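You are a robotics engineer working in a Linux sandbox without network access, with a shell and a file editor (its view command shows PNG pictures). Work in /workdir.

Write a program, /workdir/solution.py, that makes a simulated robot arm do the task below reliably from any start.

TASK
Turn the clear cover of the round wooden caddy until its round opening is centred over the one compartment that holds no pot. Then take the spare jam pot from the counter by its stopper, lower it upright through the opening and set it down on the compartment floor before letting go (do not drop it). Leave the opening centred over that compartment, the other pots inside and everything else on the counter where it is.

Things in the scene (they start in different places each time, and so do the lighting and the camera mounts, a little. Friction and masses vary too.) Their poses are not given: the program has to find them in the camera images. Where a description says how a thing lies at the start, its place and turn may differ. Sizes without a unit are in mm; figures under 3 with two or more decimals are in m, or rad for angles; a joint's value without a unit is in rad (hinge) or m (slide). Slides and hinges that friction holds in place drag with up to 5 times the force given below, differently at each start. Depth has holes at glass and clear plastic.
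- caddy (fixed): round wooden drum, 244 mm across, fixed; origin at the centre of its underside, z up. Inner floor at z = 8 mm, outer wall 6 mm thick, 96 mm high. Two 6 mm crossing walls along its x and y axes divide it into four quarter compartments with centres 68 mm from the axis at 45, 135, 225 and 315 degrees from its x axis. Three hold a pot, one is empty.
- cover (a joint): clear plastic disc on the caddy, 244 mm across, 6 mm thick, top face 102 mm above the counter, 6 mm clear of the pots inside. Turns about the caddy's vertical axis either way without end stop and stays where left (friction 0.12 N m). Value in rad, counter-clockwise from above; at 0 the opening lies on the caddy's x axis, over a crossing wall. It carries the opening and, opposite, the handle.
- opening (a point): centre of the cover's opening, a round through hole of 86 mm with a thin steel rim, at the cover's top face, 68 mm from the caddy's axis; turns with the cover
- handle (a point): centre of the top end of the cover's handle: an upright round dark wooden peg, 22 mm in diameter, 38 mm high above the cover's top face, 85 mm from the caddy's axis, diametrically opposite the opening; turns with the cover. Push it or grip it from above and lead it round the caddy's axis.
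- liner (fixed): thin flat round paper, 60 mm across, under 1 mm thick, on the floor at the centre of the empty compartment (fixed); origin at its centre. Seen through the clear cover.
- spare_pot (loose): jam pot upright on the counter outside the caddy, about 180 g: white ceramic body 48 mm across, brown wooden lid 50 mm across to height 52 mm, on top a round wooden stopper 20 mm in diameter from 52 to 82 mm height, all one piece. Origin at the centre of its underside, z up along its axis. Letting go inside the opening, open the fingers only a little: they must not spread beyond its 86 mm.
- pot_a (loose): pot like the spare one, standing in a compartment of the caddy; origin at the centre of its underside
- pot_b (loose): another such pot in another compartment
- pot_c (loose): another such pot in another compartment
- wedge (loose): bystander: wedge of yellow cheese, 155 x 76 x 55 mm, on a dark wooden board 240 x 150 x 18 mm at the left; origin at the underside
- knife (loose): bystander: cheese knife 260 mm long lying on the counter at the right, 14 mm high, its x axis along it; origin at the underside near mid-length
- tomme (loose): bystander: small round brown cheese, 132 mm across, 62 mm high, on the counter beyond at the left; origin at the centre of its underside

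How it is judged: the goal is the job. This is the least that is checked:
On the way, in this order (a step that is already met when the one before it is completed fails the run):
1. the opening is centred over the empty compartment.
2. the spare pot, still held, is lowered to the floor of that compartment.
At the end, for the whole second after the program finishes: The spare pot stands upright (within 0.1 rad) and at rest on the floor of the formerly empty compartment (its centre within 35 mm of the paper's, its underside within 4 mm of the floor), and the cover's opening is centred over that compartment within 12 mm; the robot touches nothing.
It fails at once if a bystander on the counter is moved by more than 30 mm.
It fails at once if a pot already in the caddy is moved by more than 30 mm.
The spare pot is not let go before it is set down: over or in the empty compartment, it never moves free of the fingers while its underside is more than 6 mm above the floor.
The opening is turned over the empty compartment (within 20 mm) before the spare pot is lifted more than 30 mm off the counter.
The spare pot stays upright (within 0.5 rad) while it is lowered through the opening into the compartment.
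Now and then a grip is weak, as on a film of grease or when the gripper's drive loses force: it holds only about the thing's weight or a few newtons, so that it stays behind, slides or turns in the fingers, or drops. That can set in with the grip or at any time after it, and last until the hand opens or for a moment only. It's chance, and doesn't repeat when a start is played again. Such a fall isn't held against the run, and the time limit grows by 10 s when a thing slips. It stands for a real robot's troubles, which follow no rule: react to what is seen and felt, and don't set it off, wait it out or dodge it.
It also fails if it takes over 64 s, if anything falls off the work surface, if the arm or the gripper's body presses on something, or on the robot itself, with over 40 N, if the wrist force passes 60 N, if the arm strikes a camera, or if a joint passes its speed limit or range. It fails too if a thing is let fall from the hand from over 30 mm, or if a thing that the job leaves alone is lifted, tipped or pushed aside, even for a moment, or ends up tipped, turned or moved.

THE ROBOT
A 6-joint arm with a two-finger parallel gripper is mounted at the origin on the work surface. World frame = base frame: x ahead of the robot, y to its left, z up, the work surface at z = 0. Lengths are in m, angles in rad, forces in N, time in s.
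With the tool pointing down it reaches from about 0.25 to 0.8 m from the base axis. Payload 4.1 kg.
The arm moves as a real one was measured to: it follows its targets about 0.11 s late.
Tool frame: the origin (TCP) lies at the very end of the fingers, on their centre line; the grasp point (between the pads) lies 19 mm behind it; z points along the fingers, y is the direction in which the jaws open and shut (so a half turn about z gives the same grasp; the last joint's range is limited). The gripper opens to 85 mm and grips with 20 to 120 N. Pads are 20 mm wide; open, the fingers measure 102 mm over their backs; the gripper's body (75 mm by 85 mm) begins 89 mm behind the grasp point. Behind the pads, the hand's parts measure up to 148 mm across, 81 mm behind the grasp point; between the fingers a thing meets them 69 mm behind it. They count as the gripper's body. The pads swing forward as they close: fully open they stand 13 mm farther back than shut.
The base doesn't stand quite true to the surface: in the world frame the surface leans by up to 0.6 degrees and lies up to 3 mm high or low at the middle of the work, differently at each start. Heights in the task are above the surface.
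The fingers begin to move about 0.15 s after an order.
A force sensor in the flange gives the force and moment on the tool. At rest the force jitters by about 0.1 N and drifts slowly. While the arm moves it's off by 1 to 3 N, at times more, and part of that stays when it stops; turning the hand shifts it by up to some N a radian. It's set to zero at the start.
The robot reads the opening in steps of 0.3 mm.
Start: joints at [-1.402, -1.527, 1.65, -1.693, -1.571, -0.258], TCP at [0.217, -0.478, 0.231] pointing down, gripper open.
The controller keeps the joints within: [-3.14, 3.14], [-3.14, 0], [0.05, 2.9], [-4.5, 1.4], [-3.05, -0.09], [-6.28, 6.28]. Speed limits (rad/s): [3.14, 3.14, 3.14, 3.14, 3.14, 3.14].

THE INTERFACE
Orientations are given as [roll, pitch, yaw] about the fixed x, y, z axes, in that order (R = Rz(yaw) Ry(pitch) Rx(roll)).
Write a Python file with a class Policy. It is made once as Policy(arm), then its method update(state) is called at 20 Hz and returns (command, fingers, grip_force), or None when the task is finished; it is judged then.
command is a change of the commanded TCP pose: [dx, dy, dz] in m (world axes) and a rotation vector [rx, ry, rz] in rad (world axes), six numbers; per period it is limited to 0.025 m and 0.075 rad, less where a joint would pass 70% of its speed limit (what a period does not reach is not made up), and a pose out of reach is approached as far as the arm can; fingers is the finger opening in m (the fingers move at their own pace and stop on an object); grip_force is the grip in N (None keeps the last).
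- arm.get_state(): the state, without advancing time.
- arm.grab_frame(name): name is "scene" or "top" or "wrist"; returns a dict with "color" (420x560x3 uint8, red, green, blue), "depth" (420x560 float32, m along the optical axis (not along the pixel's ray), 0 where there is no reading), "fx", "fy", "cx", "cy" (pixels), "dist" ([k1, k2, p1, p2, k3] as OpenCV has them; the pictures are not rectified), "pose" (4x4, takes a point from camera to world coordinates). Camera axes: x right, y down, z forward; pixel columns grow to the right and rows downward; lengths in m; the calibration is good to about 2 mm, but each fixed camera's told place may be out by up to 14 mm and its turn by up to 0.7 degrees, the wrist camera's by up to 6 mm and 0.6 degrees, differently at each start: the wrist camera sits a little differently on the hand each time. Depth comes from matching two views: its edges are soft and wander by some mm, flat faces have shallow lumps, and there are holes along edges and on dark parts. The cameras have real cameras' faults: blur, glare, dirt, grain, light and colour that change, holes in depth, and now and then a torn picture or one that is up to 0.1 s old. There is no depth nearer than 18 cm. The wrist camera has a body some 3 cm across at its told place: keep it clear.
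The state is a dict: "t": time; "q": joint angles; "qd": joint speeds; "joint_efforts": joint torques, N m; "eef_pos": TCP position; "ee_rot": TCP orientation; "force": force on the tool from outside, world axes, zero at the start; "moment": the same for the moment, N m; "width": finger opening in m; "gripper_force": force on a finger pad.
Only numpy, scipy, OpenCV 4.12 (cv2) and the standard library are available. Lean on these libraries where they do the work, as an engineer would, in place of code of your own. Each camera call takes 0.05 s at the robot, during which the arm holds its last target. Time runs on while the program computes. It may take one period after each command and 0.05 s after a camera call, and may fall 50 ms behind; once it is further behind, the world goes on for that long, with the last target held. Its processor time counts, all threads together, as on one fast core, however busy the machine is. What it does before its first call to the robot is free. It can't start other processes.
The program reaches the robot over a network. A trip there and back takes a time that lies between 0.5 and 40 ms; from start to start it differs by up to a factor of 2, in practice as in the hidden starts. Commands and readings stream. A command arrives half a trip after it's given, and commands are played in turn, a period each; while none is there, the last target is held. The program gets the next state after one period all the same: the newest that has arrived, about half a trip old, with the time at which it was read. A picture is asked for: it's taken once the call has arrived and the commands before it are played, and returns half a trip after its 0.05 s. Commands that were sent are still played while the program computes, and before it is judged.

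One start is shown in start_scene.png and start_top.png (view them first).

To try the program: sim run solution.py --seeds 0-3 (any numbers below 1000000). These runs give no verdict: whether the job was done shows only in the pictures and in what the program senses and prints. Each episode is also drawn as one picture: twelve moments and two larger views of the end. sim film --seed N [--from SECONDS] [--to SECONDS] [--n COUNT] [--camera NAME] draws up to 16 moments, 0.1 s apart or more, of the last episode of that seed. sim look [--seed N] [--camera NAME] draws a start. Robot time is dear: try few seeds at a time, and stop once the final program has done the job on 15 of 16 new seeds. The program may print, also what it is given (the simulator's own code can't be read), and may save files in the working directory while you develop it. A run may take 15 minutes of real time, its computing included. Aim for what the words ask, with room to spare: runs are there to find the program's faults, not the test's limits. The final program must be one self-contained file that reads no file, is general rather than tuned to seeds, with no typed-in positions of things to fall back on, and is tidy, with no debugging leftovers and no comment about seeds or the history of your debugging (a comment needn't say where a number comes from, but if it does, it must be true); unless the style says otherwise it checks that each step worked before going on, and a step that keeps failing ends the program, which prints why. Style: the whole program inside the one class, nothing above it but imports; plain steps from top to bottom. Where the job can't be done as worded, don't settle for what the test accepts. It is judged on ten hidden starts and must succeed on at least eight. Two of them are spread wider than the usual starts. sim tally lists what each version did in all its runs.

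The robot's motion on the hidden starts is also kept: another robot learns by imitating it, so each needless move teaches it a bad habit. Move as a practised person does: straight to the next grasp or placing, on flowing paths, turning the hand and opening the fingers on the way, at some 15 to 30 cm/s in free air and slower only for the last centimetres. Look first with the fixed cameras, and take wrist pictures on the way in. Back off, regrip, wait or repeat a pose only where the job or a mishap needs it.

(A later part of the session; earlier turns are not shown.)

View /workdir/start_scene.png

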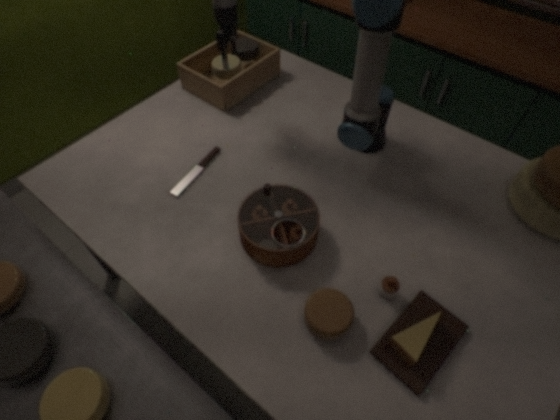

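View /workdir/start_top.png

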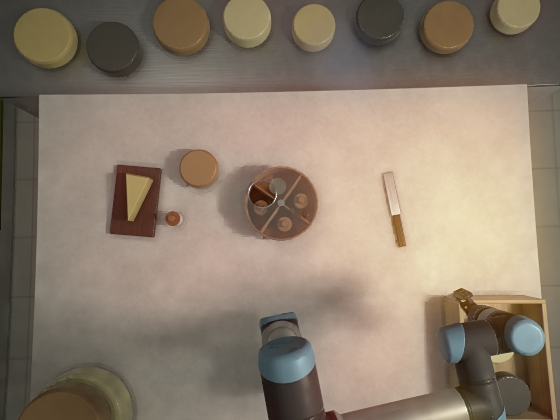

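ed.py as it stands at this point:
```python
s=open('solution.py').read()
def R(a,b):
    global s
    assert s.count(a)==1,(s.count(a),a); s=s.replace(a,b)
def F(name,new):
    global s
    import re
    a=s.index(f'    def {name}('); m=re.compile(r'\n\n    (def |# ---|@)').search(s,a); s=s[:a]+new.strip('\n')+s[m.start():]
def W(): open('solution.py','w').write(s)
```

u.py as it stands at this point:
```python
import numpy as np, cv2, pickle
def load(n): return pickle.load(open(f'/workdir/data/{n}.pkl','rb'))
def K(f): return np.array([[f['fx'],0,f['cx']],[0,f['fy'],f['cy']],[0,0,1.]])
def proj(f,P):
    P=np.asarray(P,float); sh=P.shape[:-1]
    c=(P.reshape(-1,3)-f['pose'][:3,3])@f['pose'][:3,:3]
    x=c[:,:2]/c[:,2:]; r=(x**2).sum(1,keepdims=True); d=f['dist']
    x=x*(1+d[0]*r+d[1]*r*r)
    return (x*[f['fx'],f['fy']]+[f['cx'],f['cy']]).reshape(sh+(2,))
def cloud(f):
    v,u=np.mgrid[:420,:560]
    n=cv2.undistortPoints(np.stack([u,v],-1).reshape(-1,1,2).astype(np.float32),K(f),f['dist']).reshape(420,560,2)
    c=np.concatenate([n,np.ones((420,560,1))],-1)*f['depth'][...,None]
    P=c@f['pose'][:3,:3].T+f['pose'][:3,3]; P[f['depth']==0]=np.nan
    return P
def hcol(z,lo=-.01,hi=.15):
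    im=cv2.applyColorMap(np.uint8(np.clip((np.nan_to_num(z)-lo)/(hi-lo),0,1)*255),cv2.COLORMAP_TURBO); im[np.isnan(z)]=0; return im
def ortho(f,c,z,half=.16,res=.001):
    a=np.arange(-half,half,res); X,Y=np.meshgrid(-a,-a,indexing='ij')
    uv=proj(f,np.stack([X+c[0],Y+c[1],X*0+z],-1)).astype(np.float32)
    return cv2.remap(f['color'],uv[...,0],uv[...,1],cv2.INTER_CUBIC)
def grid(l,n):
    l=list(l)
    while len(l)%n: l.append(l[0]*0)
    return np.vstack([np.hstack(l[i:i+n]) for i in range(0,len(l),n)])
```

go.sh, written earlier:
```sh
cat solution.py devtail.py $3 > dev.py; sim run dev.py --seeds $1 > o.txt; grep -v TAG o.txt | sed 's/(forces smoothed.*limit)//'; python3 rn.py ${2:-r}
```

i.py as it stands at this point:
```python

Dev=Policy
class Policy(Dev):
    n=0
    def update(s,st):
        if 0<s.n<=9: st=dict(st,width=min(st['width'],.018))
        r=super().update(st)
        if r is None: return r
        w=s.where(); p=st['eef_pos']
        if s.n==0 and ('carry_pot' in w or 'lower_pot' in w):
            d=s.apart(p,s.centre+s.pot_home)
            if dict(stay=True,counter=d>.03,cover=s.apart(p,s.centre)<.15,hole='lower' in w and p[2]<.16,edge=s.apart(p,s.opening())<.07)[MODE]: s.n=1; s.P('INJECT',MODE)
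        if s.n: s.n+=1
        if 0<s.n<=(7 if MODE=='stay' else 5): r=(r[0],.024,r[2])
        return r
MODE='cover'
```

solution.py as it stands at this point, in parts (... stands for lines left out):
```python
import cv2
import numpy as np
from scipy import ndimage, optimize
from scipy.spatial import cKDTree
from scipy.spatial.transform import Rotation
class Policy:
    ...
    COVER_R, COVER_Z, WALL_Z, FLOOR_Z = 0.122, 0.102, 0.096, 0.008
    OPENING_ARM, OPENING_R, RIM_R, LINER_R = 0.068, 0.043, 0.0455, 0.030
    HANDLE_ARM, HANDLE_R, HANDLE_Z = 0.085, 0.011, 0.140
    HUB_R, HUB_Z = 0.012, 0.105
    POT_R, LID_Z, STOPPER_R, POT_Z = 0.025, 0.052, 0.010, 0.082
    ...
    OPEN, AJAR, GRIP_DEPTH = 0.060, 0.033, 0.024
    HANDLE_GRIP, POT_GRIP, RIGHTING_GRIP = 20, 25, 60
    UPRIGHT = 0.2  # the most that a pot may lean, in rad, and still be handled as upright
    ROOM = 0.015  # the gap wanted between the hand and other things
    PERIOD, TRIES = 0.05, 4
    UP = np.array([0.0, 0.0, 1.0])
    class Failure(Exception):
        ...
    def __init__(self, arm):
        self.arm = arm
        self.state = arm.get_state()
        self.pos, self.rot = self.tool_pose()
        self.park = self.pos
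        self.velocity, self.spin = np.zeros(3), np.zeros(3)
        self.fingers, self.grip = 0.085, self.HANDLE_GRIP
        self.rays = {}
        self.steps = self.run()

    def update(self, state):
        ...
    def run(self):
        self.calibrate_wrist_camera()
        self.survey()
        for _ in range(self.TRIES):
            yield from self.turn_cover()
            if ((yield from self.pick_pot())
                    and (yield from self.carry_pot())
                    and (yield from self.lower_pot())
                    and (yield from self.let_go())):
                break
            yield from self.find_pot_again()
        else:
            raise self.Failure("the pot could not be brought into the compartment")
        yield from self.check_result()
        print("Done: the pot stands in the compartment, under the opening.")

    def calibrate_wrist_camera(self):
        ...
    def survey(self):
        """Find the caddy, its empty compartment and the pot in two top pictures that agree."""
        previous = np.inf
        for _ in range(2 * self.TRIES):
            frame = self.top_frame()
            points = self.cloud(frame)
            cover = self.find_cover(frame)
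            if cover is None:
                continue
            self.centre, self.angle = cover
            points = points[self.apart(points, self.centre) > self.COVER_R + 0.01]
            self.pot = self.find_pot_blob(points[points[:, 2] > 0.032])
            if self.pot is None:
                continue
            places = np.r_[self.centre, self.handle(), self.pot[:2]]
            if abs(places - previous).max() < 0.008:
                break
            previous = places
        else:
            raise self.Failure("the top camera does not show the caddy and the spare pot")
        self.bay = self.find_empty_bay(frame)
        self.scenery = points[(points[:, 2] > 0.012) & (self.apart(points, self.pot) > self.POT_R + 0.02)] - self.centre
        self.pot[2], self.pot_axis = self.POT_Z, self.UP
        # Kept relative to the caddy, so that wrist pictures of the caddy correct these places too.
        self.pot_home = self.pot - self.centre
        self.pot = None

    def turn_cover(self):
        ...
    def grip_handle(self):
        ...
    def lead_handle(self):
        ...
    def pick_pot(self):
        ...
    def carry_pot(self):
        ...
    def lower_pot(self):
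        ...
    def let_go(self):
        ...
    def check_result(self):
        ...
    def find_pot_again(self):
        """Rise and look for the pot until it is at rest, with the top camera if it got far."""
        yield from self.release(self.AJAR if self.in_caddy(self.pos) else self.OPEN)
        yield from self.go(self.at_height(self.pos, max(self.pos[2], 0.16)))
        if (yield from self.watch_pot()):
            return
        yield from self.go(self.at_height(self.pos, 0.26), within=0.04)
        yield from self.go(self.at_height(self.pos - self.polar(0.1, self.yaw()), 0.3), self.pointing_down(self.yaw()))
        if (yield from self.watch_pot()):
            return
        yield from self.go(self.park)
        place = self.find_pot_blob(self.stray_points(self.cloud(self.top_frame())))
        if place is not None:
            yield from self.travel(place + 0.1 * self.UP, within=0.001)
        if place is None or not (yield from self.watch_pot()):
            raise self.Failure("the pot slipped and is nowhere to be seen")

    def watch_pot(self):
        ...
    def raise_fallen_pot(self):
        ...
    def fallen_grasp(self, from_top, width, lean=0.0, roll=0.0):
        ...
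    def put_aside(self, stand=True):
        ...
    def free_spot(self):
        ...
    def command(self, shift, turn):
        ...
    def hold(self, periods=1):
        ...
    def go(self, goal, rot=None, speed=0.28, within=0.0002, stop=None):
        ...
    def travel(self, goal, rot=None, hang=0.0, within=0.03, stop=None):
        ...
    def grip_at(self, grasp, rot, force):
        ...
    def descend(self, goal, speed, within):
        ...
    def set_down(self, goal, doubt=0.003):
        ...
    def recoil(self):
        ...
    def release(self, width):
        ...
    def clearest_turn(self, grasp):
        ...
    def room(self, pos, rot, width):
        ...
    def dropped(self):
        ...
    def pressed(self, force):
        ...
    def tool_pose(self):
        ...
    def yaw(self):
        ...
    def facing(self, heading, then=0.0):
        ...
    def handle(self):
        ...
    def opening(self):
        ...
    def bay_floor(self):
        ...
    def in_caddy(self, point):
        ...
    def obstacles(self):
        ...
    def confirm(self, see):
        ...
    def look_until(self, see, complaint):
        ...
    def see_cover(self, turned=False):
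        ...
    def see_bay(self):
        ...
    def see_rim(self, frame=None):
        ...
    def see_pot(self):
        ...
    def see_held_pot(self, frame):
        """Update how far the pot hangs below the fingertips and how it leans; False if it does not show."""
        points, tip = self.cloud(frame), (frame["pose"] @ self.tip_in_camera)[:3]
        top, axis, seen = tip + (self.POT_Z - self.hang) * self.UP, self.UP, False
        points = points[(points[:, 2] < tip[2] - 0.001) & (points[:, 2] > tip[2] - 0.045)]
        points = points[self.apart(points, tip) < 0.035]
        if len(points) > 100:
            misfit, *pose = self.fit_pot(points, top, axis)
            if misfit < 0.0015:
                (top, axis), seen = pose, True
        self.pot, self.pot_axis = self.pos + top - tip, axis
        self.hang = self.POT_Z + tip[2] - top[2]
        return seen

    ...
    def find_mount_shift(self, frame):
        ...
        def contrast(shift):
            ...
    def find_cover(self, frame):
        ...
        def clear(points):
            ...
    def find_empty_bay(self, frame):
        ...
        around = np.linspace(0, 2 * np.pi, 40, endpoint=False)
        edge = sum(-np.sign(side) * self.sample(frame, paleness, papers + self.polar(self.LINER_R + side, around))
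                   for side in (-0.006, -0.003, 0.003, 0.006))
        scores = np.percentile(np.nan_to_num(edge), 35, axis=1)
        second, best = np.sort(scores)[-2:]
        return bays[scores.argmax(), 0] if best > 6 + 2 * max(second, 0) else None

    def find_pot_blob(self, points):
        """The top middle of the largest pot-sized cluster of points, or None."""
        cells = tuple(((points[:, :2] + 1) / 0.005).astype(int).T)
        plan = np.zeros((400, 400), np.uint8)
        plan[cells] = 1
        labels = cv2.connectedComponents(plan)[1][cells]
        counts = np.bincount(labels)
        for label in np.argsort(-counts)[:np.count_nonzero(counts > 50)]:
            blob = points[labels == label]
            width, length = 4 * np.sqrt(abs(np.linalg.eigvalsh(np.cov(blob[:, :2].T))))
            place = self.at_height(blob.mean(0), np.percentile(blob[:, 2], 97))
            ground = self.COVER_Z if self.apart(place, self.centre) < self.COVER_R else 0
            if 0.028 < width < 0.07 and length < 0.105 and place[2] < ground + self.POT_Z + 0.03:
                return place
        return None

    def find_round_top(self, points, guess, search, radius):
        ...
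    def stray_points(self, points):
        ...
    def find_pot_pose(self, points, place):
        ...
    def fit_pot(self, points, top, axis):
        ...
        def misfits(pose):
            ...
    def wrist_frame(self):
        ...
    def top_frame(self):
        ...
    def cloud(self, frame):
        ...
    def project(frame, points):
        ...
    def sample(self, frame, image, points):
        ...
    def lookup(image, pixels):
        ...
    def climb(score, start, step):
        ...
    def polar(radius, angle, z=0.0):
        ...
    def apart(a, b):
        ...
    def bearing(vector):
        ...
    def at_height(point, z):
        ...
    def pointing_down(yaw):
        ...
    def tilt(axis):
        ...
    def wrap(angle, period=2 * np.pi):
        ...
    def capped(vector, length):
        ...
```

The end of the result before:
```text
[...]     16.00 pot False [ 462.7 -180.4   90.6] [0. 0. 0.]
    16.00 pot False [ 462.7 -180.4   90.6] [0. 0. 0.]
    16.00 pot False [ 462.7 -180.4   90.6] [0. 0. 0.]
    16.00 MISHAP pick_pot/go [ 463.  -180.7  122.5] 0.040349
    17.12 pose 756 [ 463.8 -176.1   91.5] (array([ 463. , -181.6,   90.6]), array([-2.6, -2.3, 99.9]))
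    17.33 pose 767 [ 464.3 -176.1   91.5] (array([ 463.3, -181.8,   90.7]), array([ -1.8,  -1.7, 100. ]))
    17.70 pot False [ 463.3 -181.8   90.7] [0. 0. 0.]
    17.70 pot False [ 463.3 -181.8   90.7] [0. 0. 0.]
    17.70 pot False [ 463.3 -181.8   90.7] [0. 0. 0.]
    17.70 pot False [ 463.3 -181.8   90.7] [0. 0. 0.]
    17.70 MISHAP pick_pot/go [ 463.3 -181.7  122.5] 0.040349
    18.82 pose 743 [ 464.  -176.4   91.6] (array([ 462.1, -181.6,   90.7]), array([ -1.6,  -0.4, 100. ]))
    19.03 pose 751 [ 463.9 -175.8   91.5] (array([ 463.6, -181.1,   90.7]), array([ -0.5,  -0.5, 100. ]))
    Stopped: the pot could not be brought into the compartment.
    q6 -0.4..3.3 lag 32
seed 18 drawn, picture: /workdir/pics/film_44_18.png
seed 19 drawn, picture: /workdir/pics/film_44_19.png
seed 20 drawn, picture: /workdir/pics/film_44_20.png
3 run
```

```bash
cd /workdir; python3 - <<'E'
from ed import *
R('''        top = self.find_round_top(self.cloud(self.wrist_frame()), self.pot, 0.028, self.STOPPER_R)
''','''        points = self.cloud(self.wrist_frame())
        if self.in_caddy(self.pot):
            points = points[self.apart(points, self.opening()) < self.OPENING_R - 0.004]
        top = self.find_round_top(points, self.pot, 0.028, self.STOPPER_R)
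''')
R('''        if not self.confirm(self.see_pot):
''','''        if not (yield from self.pot_stands()):
''')
R('''        seen = self.confirm(self.see_pot) or (yield from self.watch_pot())
        return seen and self.tilt(self.pot_axis) < self.UPRIGHT
''','''        return (yield from self.pot_stands())
''')
R('''    def see_cover(''','''    def pot_stands(self):
        """Locate the pot below the hand; True if it is there and upright."""
        seen = self.confirm(self.see_pot) or (yield from self.watch_pot())
        return seen and self.tilt(self.pot_axis) < self.UPRIGHT and self.apart(self.pot, self.pos) < 0.03

    def see_cover(''')
W()
E
cat >> i.py <<'E'
_s=Policy.survey
def sv(s): _s(s); s.bay=None
Policy.survey=sv
_b=Policy.see_bay
def sb(s):
    r=_b(s); s.P('bay',r,s.bay and np.degrees(s.bay)); return r
Policy.see_bay=sb
E
bash go.sh 20,1,4 i i.py | grep -v 'cover True'
```

```text
seed 20: ran (21.13 s)
  peaks : {'wrist_N': 11.25, 'joint_speed': 0.5}
  printed:
    0.00 survey [ 525.3 -136.     0. ] [338.5 207. ] pot [354.4 383.8  82. ] shift [ 0.4 -0.5  2.2] 4
    1.82 cover False [ 526.9 -121.8   -0.2] [338.7]
    2.23 bay True 207.5
    8.46 pot False [360.2 400.7  78.1] [ 3.   3.3 -4.4]
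    8.46 pot True [359.8 401.3  77.9] [-0.4  0.6 -0.2]
    11.97 INJECT cover
    12.43 MISHAP carry_pot/go [ 466.2 -144.7  188.3] 0.011822000000000001
    12.93 pose 1460 [ 454.5 -117.5  155.6] None
    13.14 pose 1502 [ 457.  -121.4  155.8] None
    14.40 pose 1525 [ 468.3 -111.1  184.2] (array([ 467. , -111.7,  183.8]), array([ -0.8,   0.7, 100. ]))
    14.62 pose 1504 [ 468.4 -111.3  184.3] (array([ 466.5, -109.8,  184. ]), array([ -1.4,   0.4, 100. ]))
    15.38 pot True [ 468.2 -109.2  184. ] [1.7 0.6 0. ]
    17.04 held 1903 0.48 [-1.  -0.2 -0. ] tilt 0.02
    17.04 rim True [ 528.1 -122.5    0.5] [207.8] off 0.4
    17.70 held 1873 0.54 [-1.  -0.5  0.1] tilt 0.02
    18.67 set_down True [ 0.   0.  -0.1]
    19.72 pot True [ 466.9 -154.    90.4] [-1.   0.2 -0.1]
    19.72 rim True [ 528.1 -122.5    0.5] [207.6] off 0.2
    Done: the pot stands in the compartment, under the opening.
    q6 -0.4..3.3 lag 32
seed 1: ran (27.82 s)
  peaks : {'wrist_N': 11.68, 'joint_speed': 0.53}
  printed:
    0.00 survey [621.4 -58.2   0. ] [129.5 270.5] pot [606.3 250.7  82. ] shift [ 4.6 -2.6  0.3] 4
    2.62 cover False [621.4 -58.2   0. ] [129.5]
    3.02 cover False [633.4 -81.1  -2.7] [129.6]
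    3.02 bay True 271.5
    8.41 pot True [619.3 232.2  79.4] [-0.1  4.8 -0.3]
    11.02 INJECT cover
    11.47 MISHAP carry_pot/travel/go [633.7 -94.9 225.5] 0.011822000000000001
    11.97 pose 1203 [582.6 -79.7 149.3] (array([ 574. , -102.9,  126.5]), array([-36.7, -92.8,   6.2]))
    12.18 pose 1070 [576.8 -79.5 148.6] None
    12.39 pose 1098 [573.5 -77.6 149. ] (array([566.1, -99.3, 126.3]), array([-34.6, -93.7,   5.1]))
    12.61 pose 1120 [572.  -76.6 150. ] (array([564.5, -99. , 126. ]), array([-34.8, -93.7,   3.9]))
    13.37 pose 2640 [580.2 -59.7 149.5] (array([563.6, -98.8, 126.5]), array([-36. , -93.1,   5.5]))
    13.57 pose 2651 [580.  -59.7 149.4] (array([564.3, -98.6, 126.2]), array([-34.9, -93.6,   4.9]))
    15.38 aside True [384.9 141.3  -2.3] w 0.014906
    18.78 set_down True [0.3 0.  5. ]
    20.48 pot True [383.2 144.2  81.7] [-1.6  2.9  2.1]
    23.74 held 1958 0.48 [ 0.5 -0.9  0.1] tilt 0.01
    23.74 rim True [634.6 -81.5  -2.3] [271.2] off 0.3
    24.41 held 1986 0.50 [ 1.3 -0.8 -0.1] tilt 0.01
    25.37 set_down True [ 0.2 -0.   0.1]
    26.42 pot True [ 635.9 -150.    87.6] [-0.1 -0.6 -0. ]
    26.42 rim True [634.6 -81.5  -2.3] [271.2] off 0.4
    Done: the pot stands in the compartment, under the opening.
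    q6 -0.3..3.6 lag 32
seed 4: ran (19.27 s)
  peaks : {'wrist_N': 10.28, 'joint_speed': 0.4}
  printed:
    0.00 survey [594.   10.6   0. ] [209.  250.5] pot [558.  351.6  82. ] shift [ 0.5  2.2 -3.7] 4
    2.83 cover False [605.1   7.9  -1.8] [210.2]
    3.23 bay True 252.0
    7.42 pot True [568.2 354.1  80.6] [-1.5  4.5 -0.4]
    10.18 INJECT cover
    10.62 MISHAP carry_pot/travel/go [582.3 -12.7 226.9] 0.011822000000000001
    12.40 pose 1350 [572.3  52.3 183.5] (array([571.5,  55. , 182.8]), array([  0.3,   0.1, 100. ]))
    12.61 pose 1351 [572.3  52.3 183.4] (array([572.3,  54.8, 182.8]), array([  0.1,   0.4, 100. ]))
    13.27 pot True [572.7  55.5 183. ] [0.4 0.8 0.3]
    15.23 held 1805 0.49 [ 0.4 -1.   0.4] tilt 0.00
    15.23 rim True [605.7   8.5  -1. ] [250.6] off 1.6
    15.89 held 1863 0.52 [ 0.9 -1.2  0. ] tilt 0.01
    16.80 set_down True [ 0.2 -0.1  0.8]
    17.85 pot True [583.8 -56.4  89. ] [ 0.6 -0.7  0. ]
    17.85 rim True [605.7   8.5  -1. ] [250.6] off 1.7
    Done: the pot stands in the compartment, under the opening.
    q6 -0.3..2.5 lag 32
seed 1 drawn, picture: /workdir/pics/film_47_1.png
seed 4 drawn, picture: /workdir/pics/film_47_4.png
seed 20 drawn, picture: /workdir/pics/film_47_20.png
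3 run
```

```bash
cd /workdir; python3 - <<'E'
from ed import *
R('''            self.pot = self.find_pot_blob(points[points[:, 2] > 0.032])
''','''            # A higher cut parts the pot from a close neighbour.
            cut = 0.032 if attempt < self.TRIES else 0.044
            self.pot = self.find_pot_blob(points[points[:, 2] > cut], longest=0.068)
''')
R("for _ in range(2 * self.TRIES):","for attempt in range(3 * self.TRIES):")
R("def find_pot_blob(self, points):","def find_pot_blob(self, points, longest=0.105):")
R("0.028 < width < 0.07 and length < 0.105","0.026 < width < 0.07 and length < longest")
R('''with the top camera if it got far."""
''','''with the top camera if it got far."""
        print("The pot is not where it should be: looking for it.")
''')
R('''        self.hang = self.POT_Z + tip[2] - top[2]
''','''        slide = self.POT_Z + tip[2] - top[2] - self.hang
        if slide > 0.002:
            print(f"The pot slid {1000 * slide:.0f} mm in the fingers: allowing for it.")
        self.hang += slide
''')
R('''        print("Done: the pot stands in the compartment, under the opening.")
''','''        pot, opening = (1000 * self.apart(point, self.bay_floor()) for point in (self.pot, self.opening()))
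        print(f"Done: the pot stands {pot:.0f} mm and the opening lies {opening:.0f} mm from the compartment's centre.")
''')
R('''        self.scenery = points[(points[:, 2] > 0.012) & (self.apart(points, self.pot) > self.POT_R + 0.02)] - self.centre
        self.pot[2], self.pot_axis = self.POT_Z, self.UP
        # Kept relative to the caddy, so that wrist pictures of the caddy correct these places too.
        self.pot_home = self.pot - self.centre
        self.pot = None
''','''        # Kept relative to the caddy, so that wrist pictures of the caddy correct these places too.
        self.scenery = points[(points[:, 2] > 0.012) & (self.apart(points, pot) > self.POT_R + 0.02)] - self.centre
        self.pot_home = self.at_height(pot, self.POT_Z) - self.centre
''')
R('''            self.pot = self.find_pot_blob(points[points[:, 2] > cut], longest=0.068)
            if self.pot is None:
                continue
            places = np.r_[self.centre, self.handle(), self.pot[:2]]
''','''            pot = self.find_pot_blob(points[points[:, 2] > cut], longest=0.068)
            if pot is None:
                continue
            places = np.r_[self.centre, self.handle(), pot[:2]]
''')
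R('''        self.rays = {}
''','''        self.held_width = None  # the finger opening when the last grip closed
        self.centre = None  # the centre of the caddy's underside
        self.angle = self.bay = None  # the directions from there to the opening and to the empty compartment
        self.pot, self.pot_axis = None, self.UP
        self.hang = None  # how far the held pot's underside is below the fingertips
        self.rays = {}
''')
W()
E
OMP_NUM_THREADS=1 python3 - <<'E'
from u import *; from solution import *; import glob
class A:
    def get_state(s): return s.st
    def grab_frame(s,n): return s.f[n]
bad=0;n=0
for g in sorted(glob.glob('data/[ri]*.pkl')):
    F=load(g[5:-4])['frames']
    for f in F:
        if f['name']!='top': continue
        a=A(); a.st=F[0]['state']; a.f=dict(top=f); p=Policy(a); p.survey(); P=p.cloud(p.top_frame()); P=P[p.apart(P,p.centre)>.132]
        r=p.find_pot_blob(P[P[:,2]>.044],.068); n+=1; bad+= r is None or p.apart(r,p.centre+p.pot_home)>.004 or p.bay is None
print('top frames',n,'bad',bad)
E
(cat inj.py; echo "MODE='cover'") > i.py; bash go.sh 20 i i.py | tail -16; awk 'length>120' solution.py; sed -n 1,400p solution.py
```

```text
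top frames 46 bad 0
  peaks : {'wrist_N': 62.38, 'joint_speed': 0.5}
  printed:
    0.00 survey [ 525.3 -136.     0. ] [338.5 207. ] pot [354.4 383.8  82. ] shift [ 0.4 -0.5  2.2] 4
    1.82 cover False [ 526.9 -121.8   -0.2] [338.7]
    2.23 cover True [ 527.7 -121.8   -0.1] [338.8]
    5.94 cover True [ 528.2 -122.5    0.6] [207.6]
    8.41 pot False [359.6 400.4  78. ] [ 2.3  3.1 -4.6]
    8.41 pot True [360.1 401.2  77.9] [ 0.5  0.7 -0.1]
    11.93 INJECT cover
    12.38 MISHAP carry_pot/go [ 466.  -144.4  188.4] 0.011822000000000001
    The pot is not where it should be: looking for it.
    12.88 pose 1083 [ 462.  -175.5   91.6] (array([ 464.1, -183.7,   90.8]), array([ -1. ,   0.1, 100. ]))
    13.08 pose 1103 [ 462.6 -175.5   91.7] (array([ 464.9, -182.6,   90.7]), array([ -1. ,   0.3, 100. ]))
    14.35 pot True [ 463.1 -182.5   90.6] [-1.8  0.2 -0.1]
seed 20 drawn, picture: /workdir/pics/film_48_20.png
1 run
        centre[:2] = self.climb(lambda xy: np.mean(clear(inner + [*xy, 0]) - clear(outer + [*xy, 0])), centre[:2], 0.002)
import cv2
import numpy as np
from scipy import ndimage, optimize
from scipy.spatial import cKDTree
from scipy.spatial.transform import Rotation


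class Policy:
    """Turns the caddy's opening over the empty compartment and sets the spare pot down in it.

    run() lists the steps. Each is a generator that yields one command per control period.
    A pot's pose is the centre of its stopper's top together with its axis.
    """

    # The things: radii, distances from the caddy's axis ("arm") and heights, in m.
    COVER_R, COVER_Z, WALL_Z, FLOOR_Z = 0.122, 0.102, 0.096, 0.008
    OPENING_ARM, OPENING_R, RIM_R, LINER_R = 0.068, 0.043, 0.0455, 0.030
    HANDLE_ARM, HANDLE_R, HANDLE_Z = 0.085, 0.011, 0.140
    HUB_R, HUB_Z = 0.012, 0.105
    POT_R, LID_Z, STOPPER_R, POT_Z = 0.025, 0.052, 0.010, 0.082

    # The hand: finger openings, how far the fingertips reach down a peg, and the grip in N.
    OPEN, AJAR, GRIP_DEPTH = 0.060, 0.033, 0.024
    HANDLE_GRIP, POT_GRIP, RIGHTING_GRIP = 20, 25, 60

    UPRIGHT = 0.2  # the most that a pot may lean, in rad, and still be handled as upright
    ROOM = 0.015  # the gap wanted between the hand and other things
    PERIOD, TRIES = 0.05, 4
    UP = np.array([0.0, 0.0, 1.0])

    class Failure(Exception):
        """A step keeps failing."""

    def __init__(self, arm):
        self.arm = arm
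        self.state = arm.get_state()
        self.pos, self.rot = self.tool_pose()
        self.park = self.pos
        self.velocity, self.spin = np.zeros(3), np.zeros(3)
        self.fingers, self.grip = 0.085, self.HANDLE_GRIP
        self.held_width = None  # the finger opening when the last grip closed
        self.centre = None  # the centre of the caddy's underside
        self.angle = self.bay = None  # the directions from there to the opening and to the empty compartment
        self.pot, self.pot_axis = None, self.UP
        self.hang = None  # how far the held pot's underside is below the fingertips
        self.rays = {}
        self.steps = self.run()

    def update(self, state):
        self.state = state
        try:
            if np.linalg.norm(self.pos - state["eef_pos"]) > 0.09:
                raise self.Failure("the arm does not follow its commands")
            return next(self.steps, None)
        except self.Failure as reason:
            print(f"Stopped: {reason}.")
            return None

    # ------------------------------------------------------------------ the steps

    def run(self):
        self.calibrate_wrist_camera()
        self.survey()
        for _ in range(self.TRIES):
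            yield from self.turn_cover()
            if ((yield from self.pick_pot())
                    and (yield from self.carry_pot())
                    and (yield from self.lower_pot())
                    and (yield from self.let_go())):
                break
            yield from self.find_pot_again()
        else:
            raise self.Failure("the pot could not be brought into the compartment")
        yield from self.check_result()
        pot, opening = (1000 * self.apart(point, self.bay_floor()) for point in (self.pot, self.opening()))
        print(f"Done: the pot stands {pot:.0f} mm and the opening lies {opening:.0f} mm from the compartment's centre.")

    def calibrate_wrist_camera(self):
        """The open fingertips show how far the camera sits from its told place."""
        shifts = []
        while len(shifts) < 2 or len(shifts) == 2 and np.linalg.norm(shifts[0] - shifts[1]) > 0.001:
            frame = self.arm.grab_frame("wrist")
            shifts.append(self.find_mount_shift(frame))
        self.mount_shift = np.median(shifts, axis=0)
        self.tip_in_camera = np.linalg.inv(frame["pose"]) @ [*self.pos, 1] - [*self.mount_shift, 0]

    def survey(self):
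        """Find the caddy, its empty compartment and the pot in two top pictures that agree."""
        previous = np.inf
        for attempt in range(3 * self.TRIES):
            frame = self.top_frame()
            points = self.cloud(frame)
            cover = self.find_cover(frame)
            if cover is None:
                continue
            self.centre, self.angle = cover
            points = points[self.apart(points, self.centre) > self.COVER_R + 0.01]
            # A higher cut parts the pot from a close neighbour.
            cut = 0.032 if attempt < self.TRIES else 0.044
            pot = self.find_pot_blob(points[points[:, 2] > cut], longest=0.068)
            if pot is None:
                continue
            places = np.r_[self.centre, self.handle(), pot[:2]]
            if abs(places - previous).max() < 0.008:
                break
            previous = places
        else:
            raise self.Failure("the top camera does not show the caddy and the spare pot")
        self.bay = self.find_empty_bay(frame)
        # Kept relative to the caddy, so that wrist pictures of the caddy correct these places too.
        self.scenery = points[(points[:, 2] > 0.012) & (self.apart(points, pot) > self.POT_R + 0.02)] - self.centre
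        self.pot_home = self.at_height(pot, self.POT_Z) - self.centre

    def turn_cover(self):
        """Lead the handle round until the opening is seen to lie over the empty compartment."""
        turns = 0
        while self.bay is None or self.apart(self.opening(), self.bay_floor()) > 0.005:
            if turns == self.TRIES:
                raise self.Failure("the cover could not be turned over the empty compartment")
            turns += 1
            if (yield from self.grip_handle()):
                yield from self.lead_handle()
            yield from self.release(self.OPEN)
            yield from self.go(self.at_height(self.pos, self.handle()[2] + 0.06), within=0.025)
            yield from self.look_until(lambda: self.see_cover(turned=True), "the handle is lost from view")

    def grip_handle(self):
        """Grip from above with the jaws along the handle's path, so that a pad pushes it."""
        if self.bay is None:
            rot = self.pointing_down(self.angle)  # puts the wrist camera over the compartments
        else:
            base_swing = self.bearing(self.centre) - self.bearing(self.pos)
            rot = self.facing(self.angle, then=self.wrap(self.bay - self.angle) - base_swing)
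        yield from self.go(self.handle() + rot.apply([-0.015, 0, -0.075]), rot, within=0.03)
        self.see_cover()
        self.fingers = self.OPEN
        yield from self.go(self.handle() + 0.025 * self.UP, rot, within=0.012)
        yield from self.look_until(self.see_cover, "the wrist camera does not show the handle")
        if self.bay is None:
            yield from self.look_until(self.see_bay, "no compartment is seen to be empty")
        return (yield from self.grip_at(self.handle() - self.GRIP_DEPTH * self.UP, rot, self.HANDLE_GRIP))

    def lead_handle(self):
        """Swing the hand about the caddy's axis the shorter way, giving way to radial force."""
        rest, radius, rate = self.state["force"], self.HANDLE_ARM, 0.0
        while abs(left := self.wrap(self.bay - self.angle)) > 0.002:
            load = self.state["force"] - rest
            if np.linalg.norm(load) > 35 or abs(self.state["width"] - self.held_width) > 0.008:
                break
            outward = load @ self.polar(-1, self.angle)
            radius += 0.00003 * (outward - np.clip(outward, -6, 6))
            rate = min(rate + 4 * self.PERIOD, 1.35, np.sqrt(5 * abs(left)), abs(left) / self.PERIOD)
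            turn = np.sign(left) * rate * self.PERIOD
            self.angle += turn
            goal = self.at_height(self.centre + self.polar(-radius, self.angle), self.pos[2])
            yield self.command(goal - self.pos, turn * self.UP)

    def pick_pot(self):
        """Grip the upright pot by its stopper; a pot that fell over is stood up first."""
        if self.pot is None:
            self.pot = self.centre + self.pot_home
        if self.tilt(self.pot_axis) > self.UPRIGHT and not (yield from self.raise_fallen_pot()):
            return False
        self.fingers = self.AJAR if self.in_caddy(self.pot) else self.OPEN
        rot = self.clearest_turn(self.pot - self.GRIP_DEPTH * self.UP)
        yield from self.travel(self.pot + 0.07 * self.UP, rot)
        yield from self.go(self.pot + 0.025 * self.UP, rot, within=0.012)
        if not (yield from self.pot_stands()):
            return False
        self.hang = self.POT_Z - self.GRIP_DEPTH
        return (yield from self.grip_at(self.pot - self.GRIP_DEPTH * self.UP, rot, self.POT_GRIP))

    def carry_pot(self):
        """Bring the pot over the opening and check there how it hangs in the fingers."""
        if self.in_caddy(self.pot):
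            return (yield from self.go(self.pos + 0.012 * self.UP, stop=self.dropped))
        above = self.opening() + self.hang * self.UP
        if not ((yield from self.travel(above + 0.035 * self.UP, hang=self.hang, stop=self.dropped))
                and (yield from self.go(above + 0.015 * self.UP, within=0.005, stop=self.dropped))):
            return False
        frame = self.wrist_frame()
        self.see_held_pot(frame)
        if not self.see_rim(frame):
            self.confirm(self.see_rim)
        if self.tilt(self.pot_axis) > self.UPRIGHT or self.apart(self.opening(), self.bay_floor()) > 0.009:
            yield from self.put_aside()
            return False
        return True

    def lower_pot(self):
        """Set the pot on the compartment's floor; it must be felt or seen to stand there."""
        floor = self.at_height(self.opening(), self.bay_floor()[2])
        near = self.at_height(floor, min(self.pos[2], floor[2] + self.hang + 0.018))
        if (yield from self.descend(near, speed=0.15, within=0.01)):
            self.see_held_pot(self.wrist_frame())
            if (yield from self.set_down(floor + self.hang * self.UP)):
                return True
        if self.dropped():
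            return False
        if self.see_held_pot(self.wrist_frame()) and self.pot[2] - self.POT_Z < floor[2] + 0.003:
            return True
        yield from self.put_aside()
        return False

    def let_go(self):
        """Open the fingers a little, draw them out and see that the pot stays upright."""
        yield from self.release(self.AJAR)
        yield from self.go(self.at_height(self.pos, self.opening()[2] + 0.07), speed=0.2)
        self.pot = self.at_height(self.pos, self.bay_floor()[2] + self.POT_Z)
        return (yield from self.pot_stands())

    def check_result(self):
        """Confirm the pot's place, and centre the cover again if it was brushed."""
        underside = self.pot - self.POT_Z * self.UP
        if self.apart(underside, self.bay_floor()) > 0.025 or abs(underside[2] - self.bay_floor()[2]) > 0.006:
            raise self.Failure("the pot is not seen standing on the compartment's floor")
        yield from self.look_until(self.see_rim, "the opening is not in view for the last check")
        yield from self.turn_cover()

    # ------------------------------------------------------------------ after a mishap

    def find_pot_again(self):
        """Rise and look for the pot until it is at rest, with the top camera if it got far."""
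        print("The pot is not where it should be: looking for it.")
        yield from self.release(self.AJAR if self.in_caddy(self.pos) else self.OPEN)
        yield from self.go(self.at_height(self.pos, max(self.pos[2], 0.16)))
        if (yield from self.watch_pot()):
            return
        yield from self.go(self.at_height(self.pos, 0.26), within=0.04)
        yield from self.go(self.at_height(self.pos - self.polar(0.1, self.yaw()), 0.3), self.pointing_down(self.yaw()))
        if (yield from self.watch_pot()):
            return
        yield from self.go(self.park)
        place = self.find_pot_blob(self.stray_points(self.cloud(self.top_frame())))
        if place is not None:
            yield from self.travel(place + 0.1 * self.UP, within=0.001)
        if place is None or not (yield from self.watch_pot()):
            raise self.Failure("the pot slipped and is nowhere to be seen")

    def watch_pot(self):
        """Fit the pot's pose to wrist pictures until two in a row agree."""
        previous, misses = np.inf, 0
        for _ in range(20):
            yield from self.hold(3)
            points = self.stray_points(self.cloud(self.wrist_frame()))
            place = self.find_pot_blob(points)
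            pose = None if place is None else self.find_pot_pose(points[self.apart(points, place) < 0.06], place)
            if pose is None:
                misses += 1
                if misses == 2:
                    break
                continue
            self.pot, self.pot_axis = pose
            if np.linalg.norm(self.pot - previous) < 0.002:
                return True
            previous = self.pot
        return False

    def raise_fallen_pot(self):
        """Stand the pot up with a leaning hand, first moving it into the open if the hand cannot lean."""
        for _ in range(2):
            down = self.facing(self.bearing(self.pot_axis))
            yield from self.travel(self.pot + down.apply([-0.04, 0, -0.11]), down, within=0.001)
            if not (yield from self.watch_pot()):
                return False
            if self.tilt(self.pot_axis) < self.UPRIGHT:
                return True
            grasps = [self.fallen_grasp(0.012, 0.045, lean=share * self.tilt(self.pot_axis)) for share in (0.5, 0.38)]
            stand = any(self.room(*option) > 0.006 for option in grasps)
            if not stand:
                grasps = [self.fallen_grasp(0.056, 0.07, lean=lean) for lean in (0, -0.35, 0.35)]
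                grasps += [self.fallen_grasp(0.014, 0.036, roll=roll) for roll in (0, -0.55, 0.55)]
            grasp, rot, self.fingers = max(grasps, key=lambda option: self.room(*option))
            if self.in_caddy(self.pot) or self.tilt(self.pot_axis) > 2 or self.room(grasp, rot, self.fingers) < 0:
                raise self.Failure("the pot fell where the hand has no room to grip it")
            yield from self.go(grasp + rot.apply([0, 0, -0.05]) + 0.02 * self.UP, rot, within=0.008)
            yield from self.go(grasp + rot.apply([0, 0, -0.025]), rot, speed=0.1, within=0.008)
            if not ((yield from self.grip_at(grasp, rot, self.RIGHTING_GRIP)) and (yield from self.put_aside(stand))):
                return False
            if stand:
                return True
        return False

    def fallen_grasp(self, from_top, width, lean=0.0, roll=0.0):
        """A grasp across the pot's axis, leaning towards its top or rolled about it."""
        heading = self.bearing(self.pot_axis)
        slant = Rotation.from_rotvec(self.polar(lean, heading + np.pi / 2) + roll * self.pot_axis)
        rot = slant * self.facing(heading)
        return self.pot - from_top * self.pot_axis + rot.apply([0, 0, 0.008]), rot, width

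    def put_aside(self, stand=True):
        """Stand or lay the held pot on free counter, for a fresh grip."""
        spot, jaws = self.free_spot(), self.rot.apply([0, 1, 0])
        # With the jaws in line with the base the hand leans sideways, which keeps the wrist within reach.
        in_line = self.polar(np.copysign(1, jaws @ spot), self.bearing(spot))
        level = np.cross(in_line, self.UP) * np.copysign(1, np.cross(jaws, self.UP) @ self.pot_axis)
        top, axis = (spot + self.POT_Z * self.UP, self.UP) if stand else (spot + self.POT_R * self.UP, level)
        change = Rotation.align_vectors([axis, in_line], [self.pot_axis, jaws], weights=[np.inf, 1])[0]
        goal, rot = top + change.apply(self.pos - self.pot), change * self.rot
        if not ((yield from self.go(self.pos + 0.06 * self.UP, within=0.03, stop=self.dropped))
                and (yield from self.travel(goal + 0.05 * self.UP, rot, self.POT_Z, 0.01, self.dropped))
                and (yield from self.go(goal + 0.02 * self.UP, rot, within=0.005, stop=self.dropped))):
            return False
        yield from self.set_down(goal, doubt=0.008)
        yield from self.release(self.held_width + 0.03)
        yield from self.go(self.pos + rot.apply([0, 0, -0.04]) + 0.03 * self.UP, within=0.015)
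        self.pot, self.pot_axis = top, axis
        return True

    def free_spot(self):
        """A place on the counter, in easy reach and not far from where the pot stood, with room around it."""
        home = self.centre + self.pot_home
        bearings = self.bearing(home) + np.linspace(-0.6, 0.6, 13)
        spots = self.polar(np.linspace(0.38, 0.56, 7)[:, None], bearings, self.centre[2]).reshape(-1, 3)
        gaps = cKDTree(self.obstacles()[:, :2]).query(spots[:, :2])[0]
        return spots[np.argmax(np.minimum(gaps, 0.21) - 0.1 * self.apart(spots, self.pos))]

    # ------------------------------------------------------------------ motion

    def command(self, shift, turn):
        self.pos, self.rot = self.pos + shift, Rotation.from_rotvec(turn) * self.rot
        self.velocity, self.spin = shift / self.PERIOD, turn / self.PERIOD
        return np.r_[shift, turn], self.fingers, self.grip

    def hold(self, periods=1):
        for _ in range(periods):
            yield self.command(np.zeros(3), np.zeros(3))

    def go(self, goal, rot=None, speed=0.28, within=0.0002, stop=None):
        """Head for a pose; False if stop() cut the move short.

        The move ends `within` of the goal and keeps its velocity, so the next one rounds the corner.
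        """
        rot = self.rot if rot is None else rot
        while True:
            way, turn = goal - self.pos, (rot * self.rot.inv()).as_rotvec()
            distance, angle = np.linalg.norm(way), np.linalg.norm(turn)
            if stop and stop():
                return False
            if distance <= within and angle <= 4 * within:
                return True
            time = max(distance / speed, np.sqrt(distance), angle / 1.2, np.sqrt(angle / 4), 0.08)
            velocity = self.velocity + self.capped(way / time - self.velocity, 1.1 * self.PERIOD)
            spin = self.spin + self.capped(self.capped(1.3 * turn / time, 1.2) - self.spin, 5 * self.PERIOD)
            yield self.command(velocity * self.PERIOD, spin * self.PERIOD)

    def travel(self, goal, rot=None, hang=0.0, within=0.03, stop=None):
        """Cross to above the goal, just high enough for the hand and what hangs below it."""
        obstacles = self.obstacles()
        gaps = cKDTree(np.linspace(self.pos, goal, 40)[:, :2]).query(obstacles[:, :2])[0]
        height = obstacles[gaps < 0.05, 2].max(initial=0) + hang + 0.03
        rise = height - self.pos[2]
        if rise > 0.015 and not (yield from self.go(self.pos + rise * self.UP, within=min(rise / 2, 0.03), stop=stop)):
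            return False
        return (yield from self.go(self.at_height(goal, max(goal[2], height)), rot, within=within, stop=stop))

    def grip_at(self, grasp, rot, force):
        """Move in and close the fingers; True if they stop on something."""
        if not (yield from self.go(grasp, rot, speed=0.1, within=0.006, stop=self.pressed(10))):
            yield from self.recoil()
            return False
        opened, self.fingers, self.grip = self.fingers, 0.0, force
        yield from self.go(grasp, rot, speed=0.1)
        for period in range(30):
            self.held_width = self.state["width"]
            yield from self.hold()
            if period > 3 and abs(self.held_width - self.state["width"]) < 0.0005:
                break
        return 0.012 < self.held_width < opened - 0.006

    def descend(self, goal, speed, within):
        """Lower the held pot; False if it strikes something or is lost."""
        blocked = self.pressed(6)
        if (yield from self.go(goal, speed=speed, within=within, stop=lambda: blocked() or self.dropped())):
            return True
        yield from self.recoil()
        return False

    def set_down(self, goal, doubt=0.003):
        """Lower the pot the last centimetres; True if it is felt to land at about the expected height."""
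        if not (yield from self.descend(goal + doubt * self.UP, speed=0.06, within=0.001)):
            return False
        landed = self.pressed(3.5)
        yield from self.go(goal - (doubt + 0.002) * self.UP, speed=0.01, stop=lambda: landed() or self.dropped())
        felt = landed()
        yield from self.recoil()
        return felt and not self.dropped()

    def recoil(self):
        """Take back the part of a move that the lagging arm has not yet made."""
        yield self.command(self.capped(self.state["eef_pos"] - self.pos, 0.024), np.zeros(3))
        self.velocity = np.zeros(3)

    def release(self, width):
        """Open the fingers and wait until they are clear of what they held."""
        self.fingers, clear = width, min(width - 0.003, self.state["width"] + 0.012)
        for _ in range(20):
            yield from self.hold()
            if self.state["width"] > clear:
                return
```

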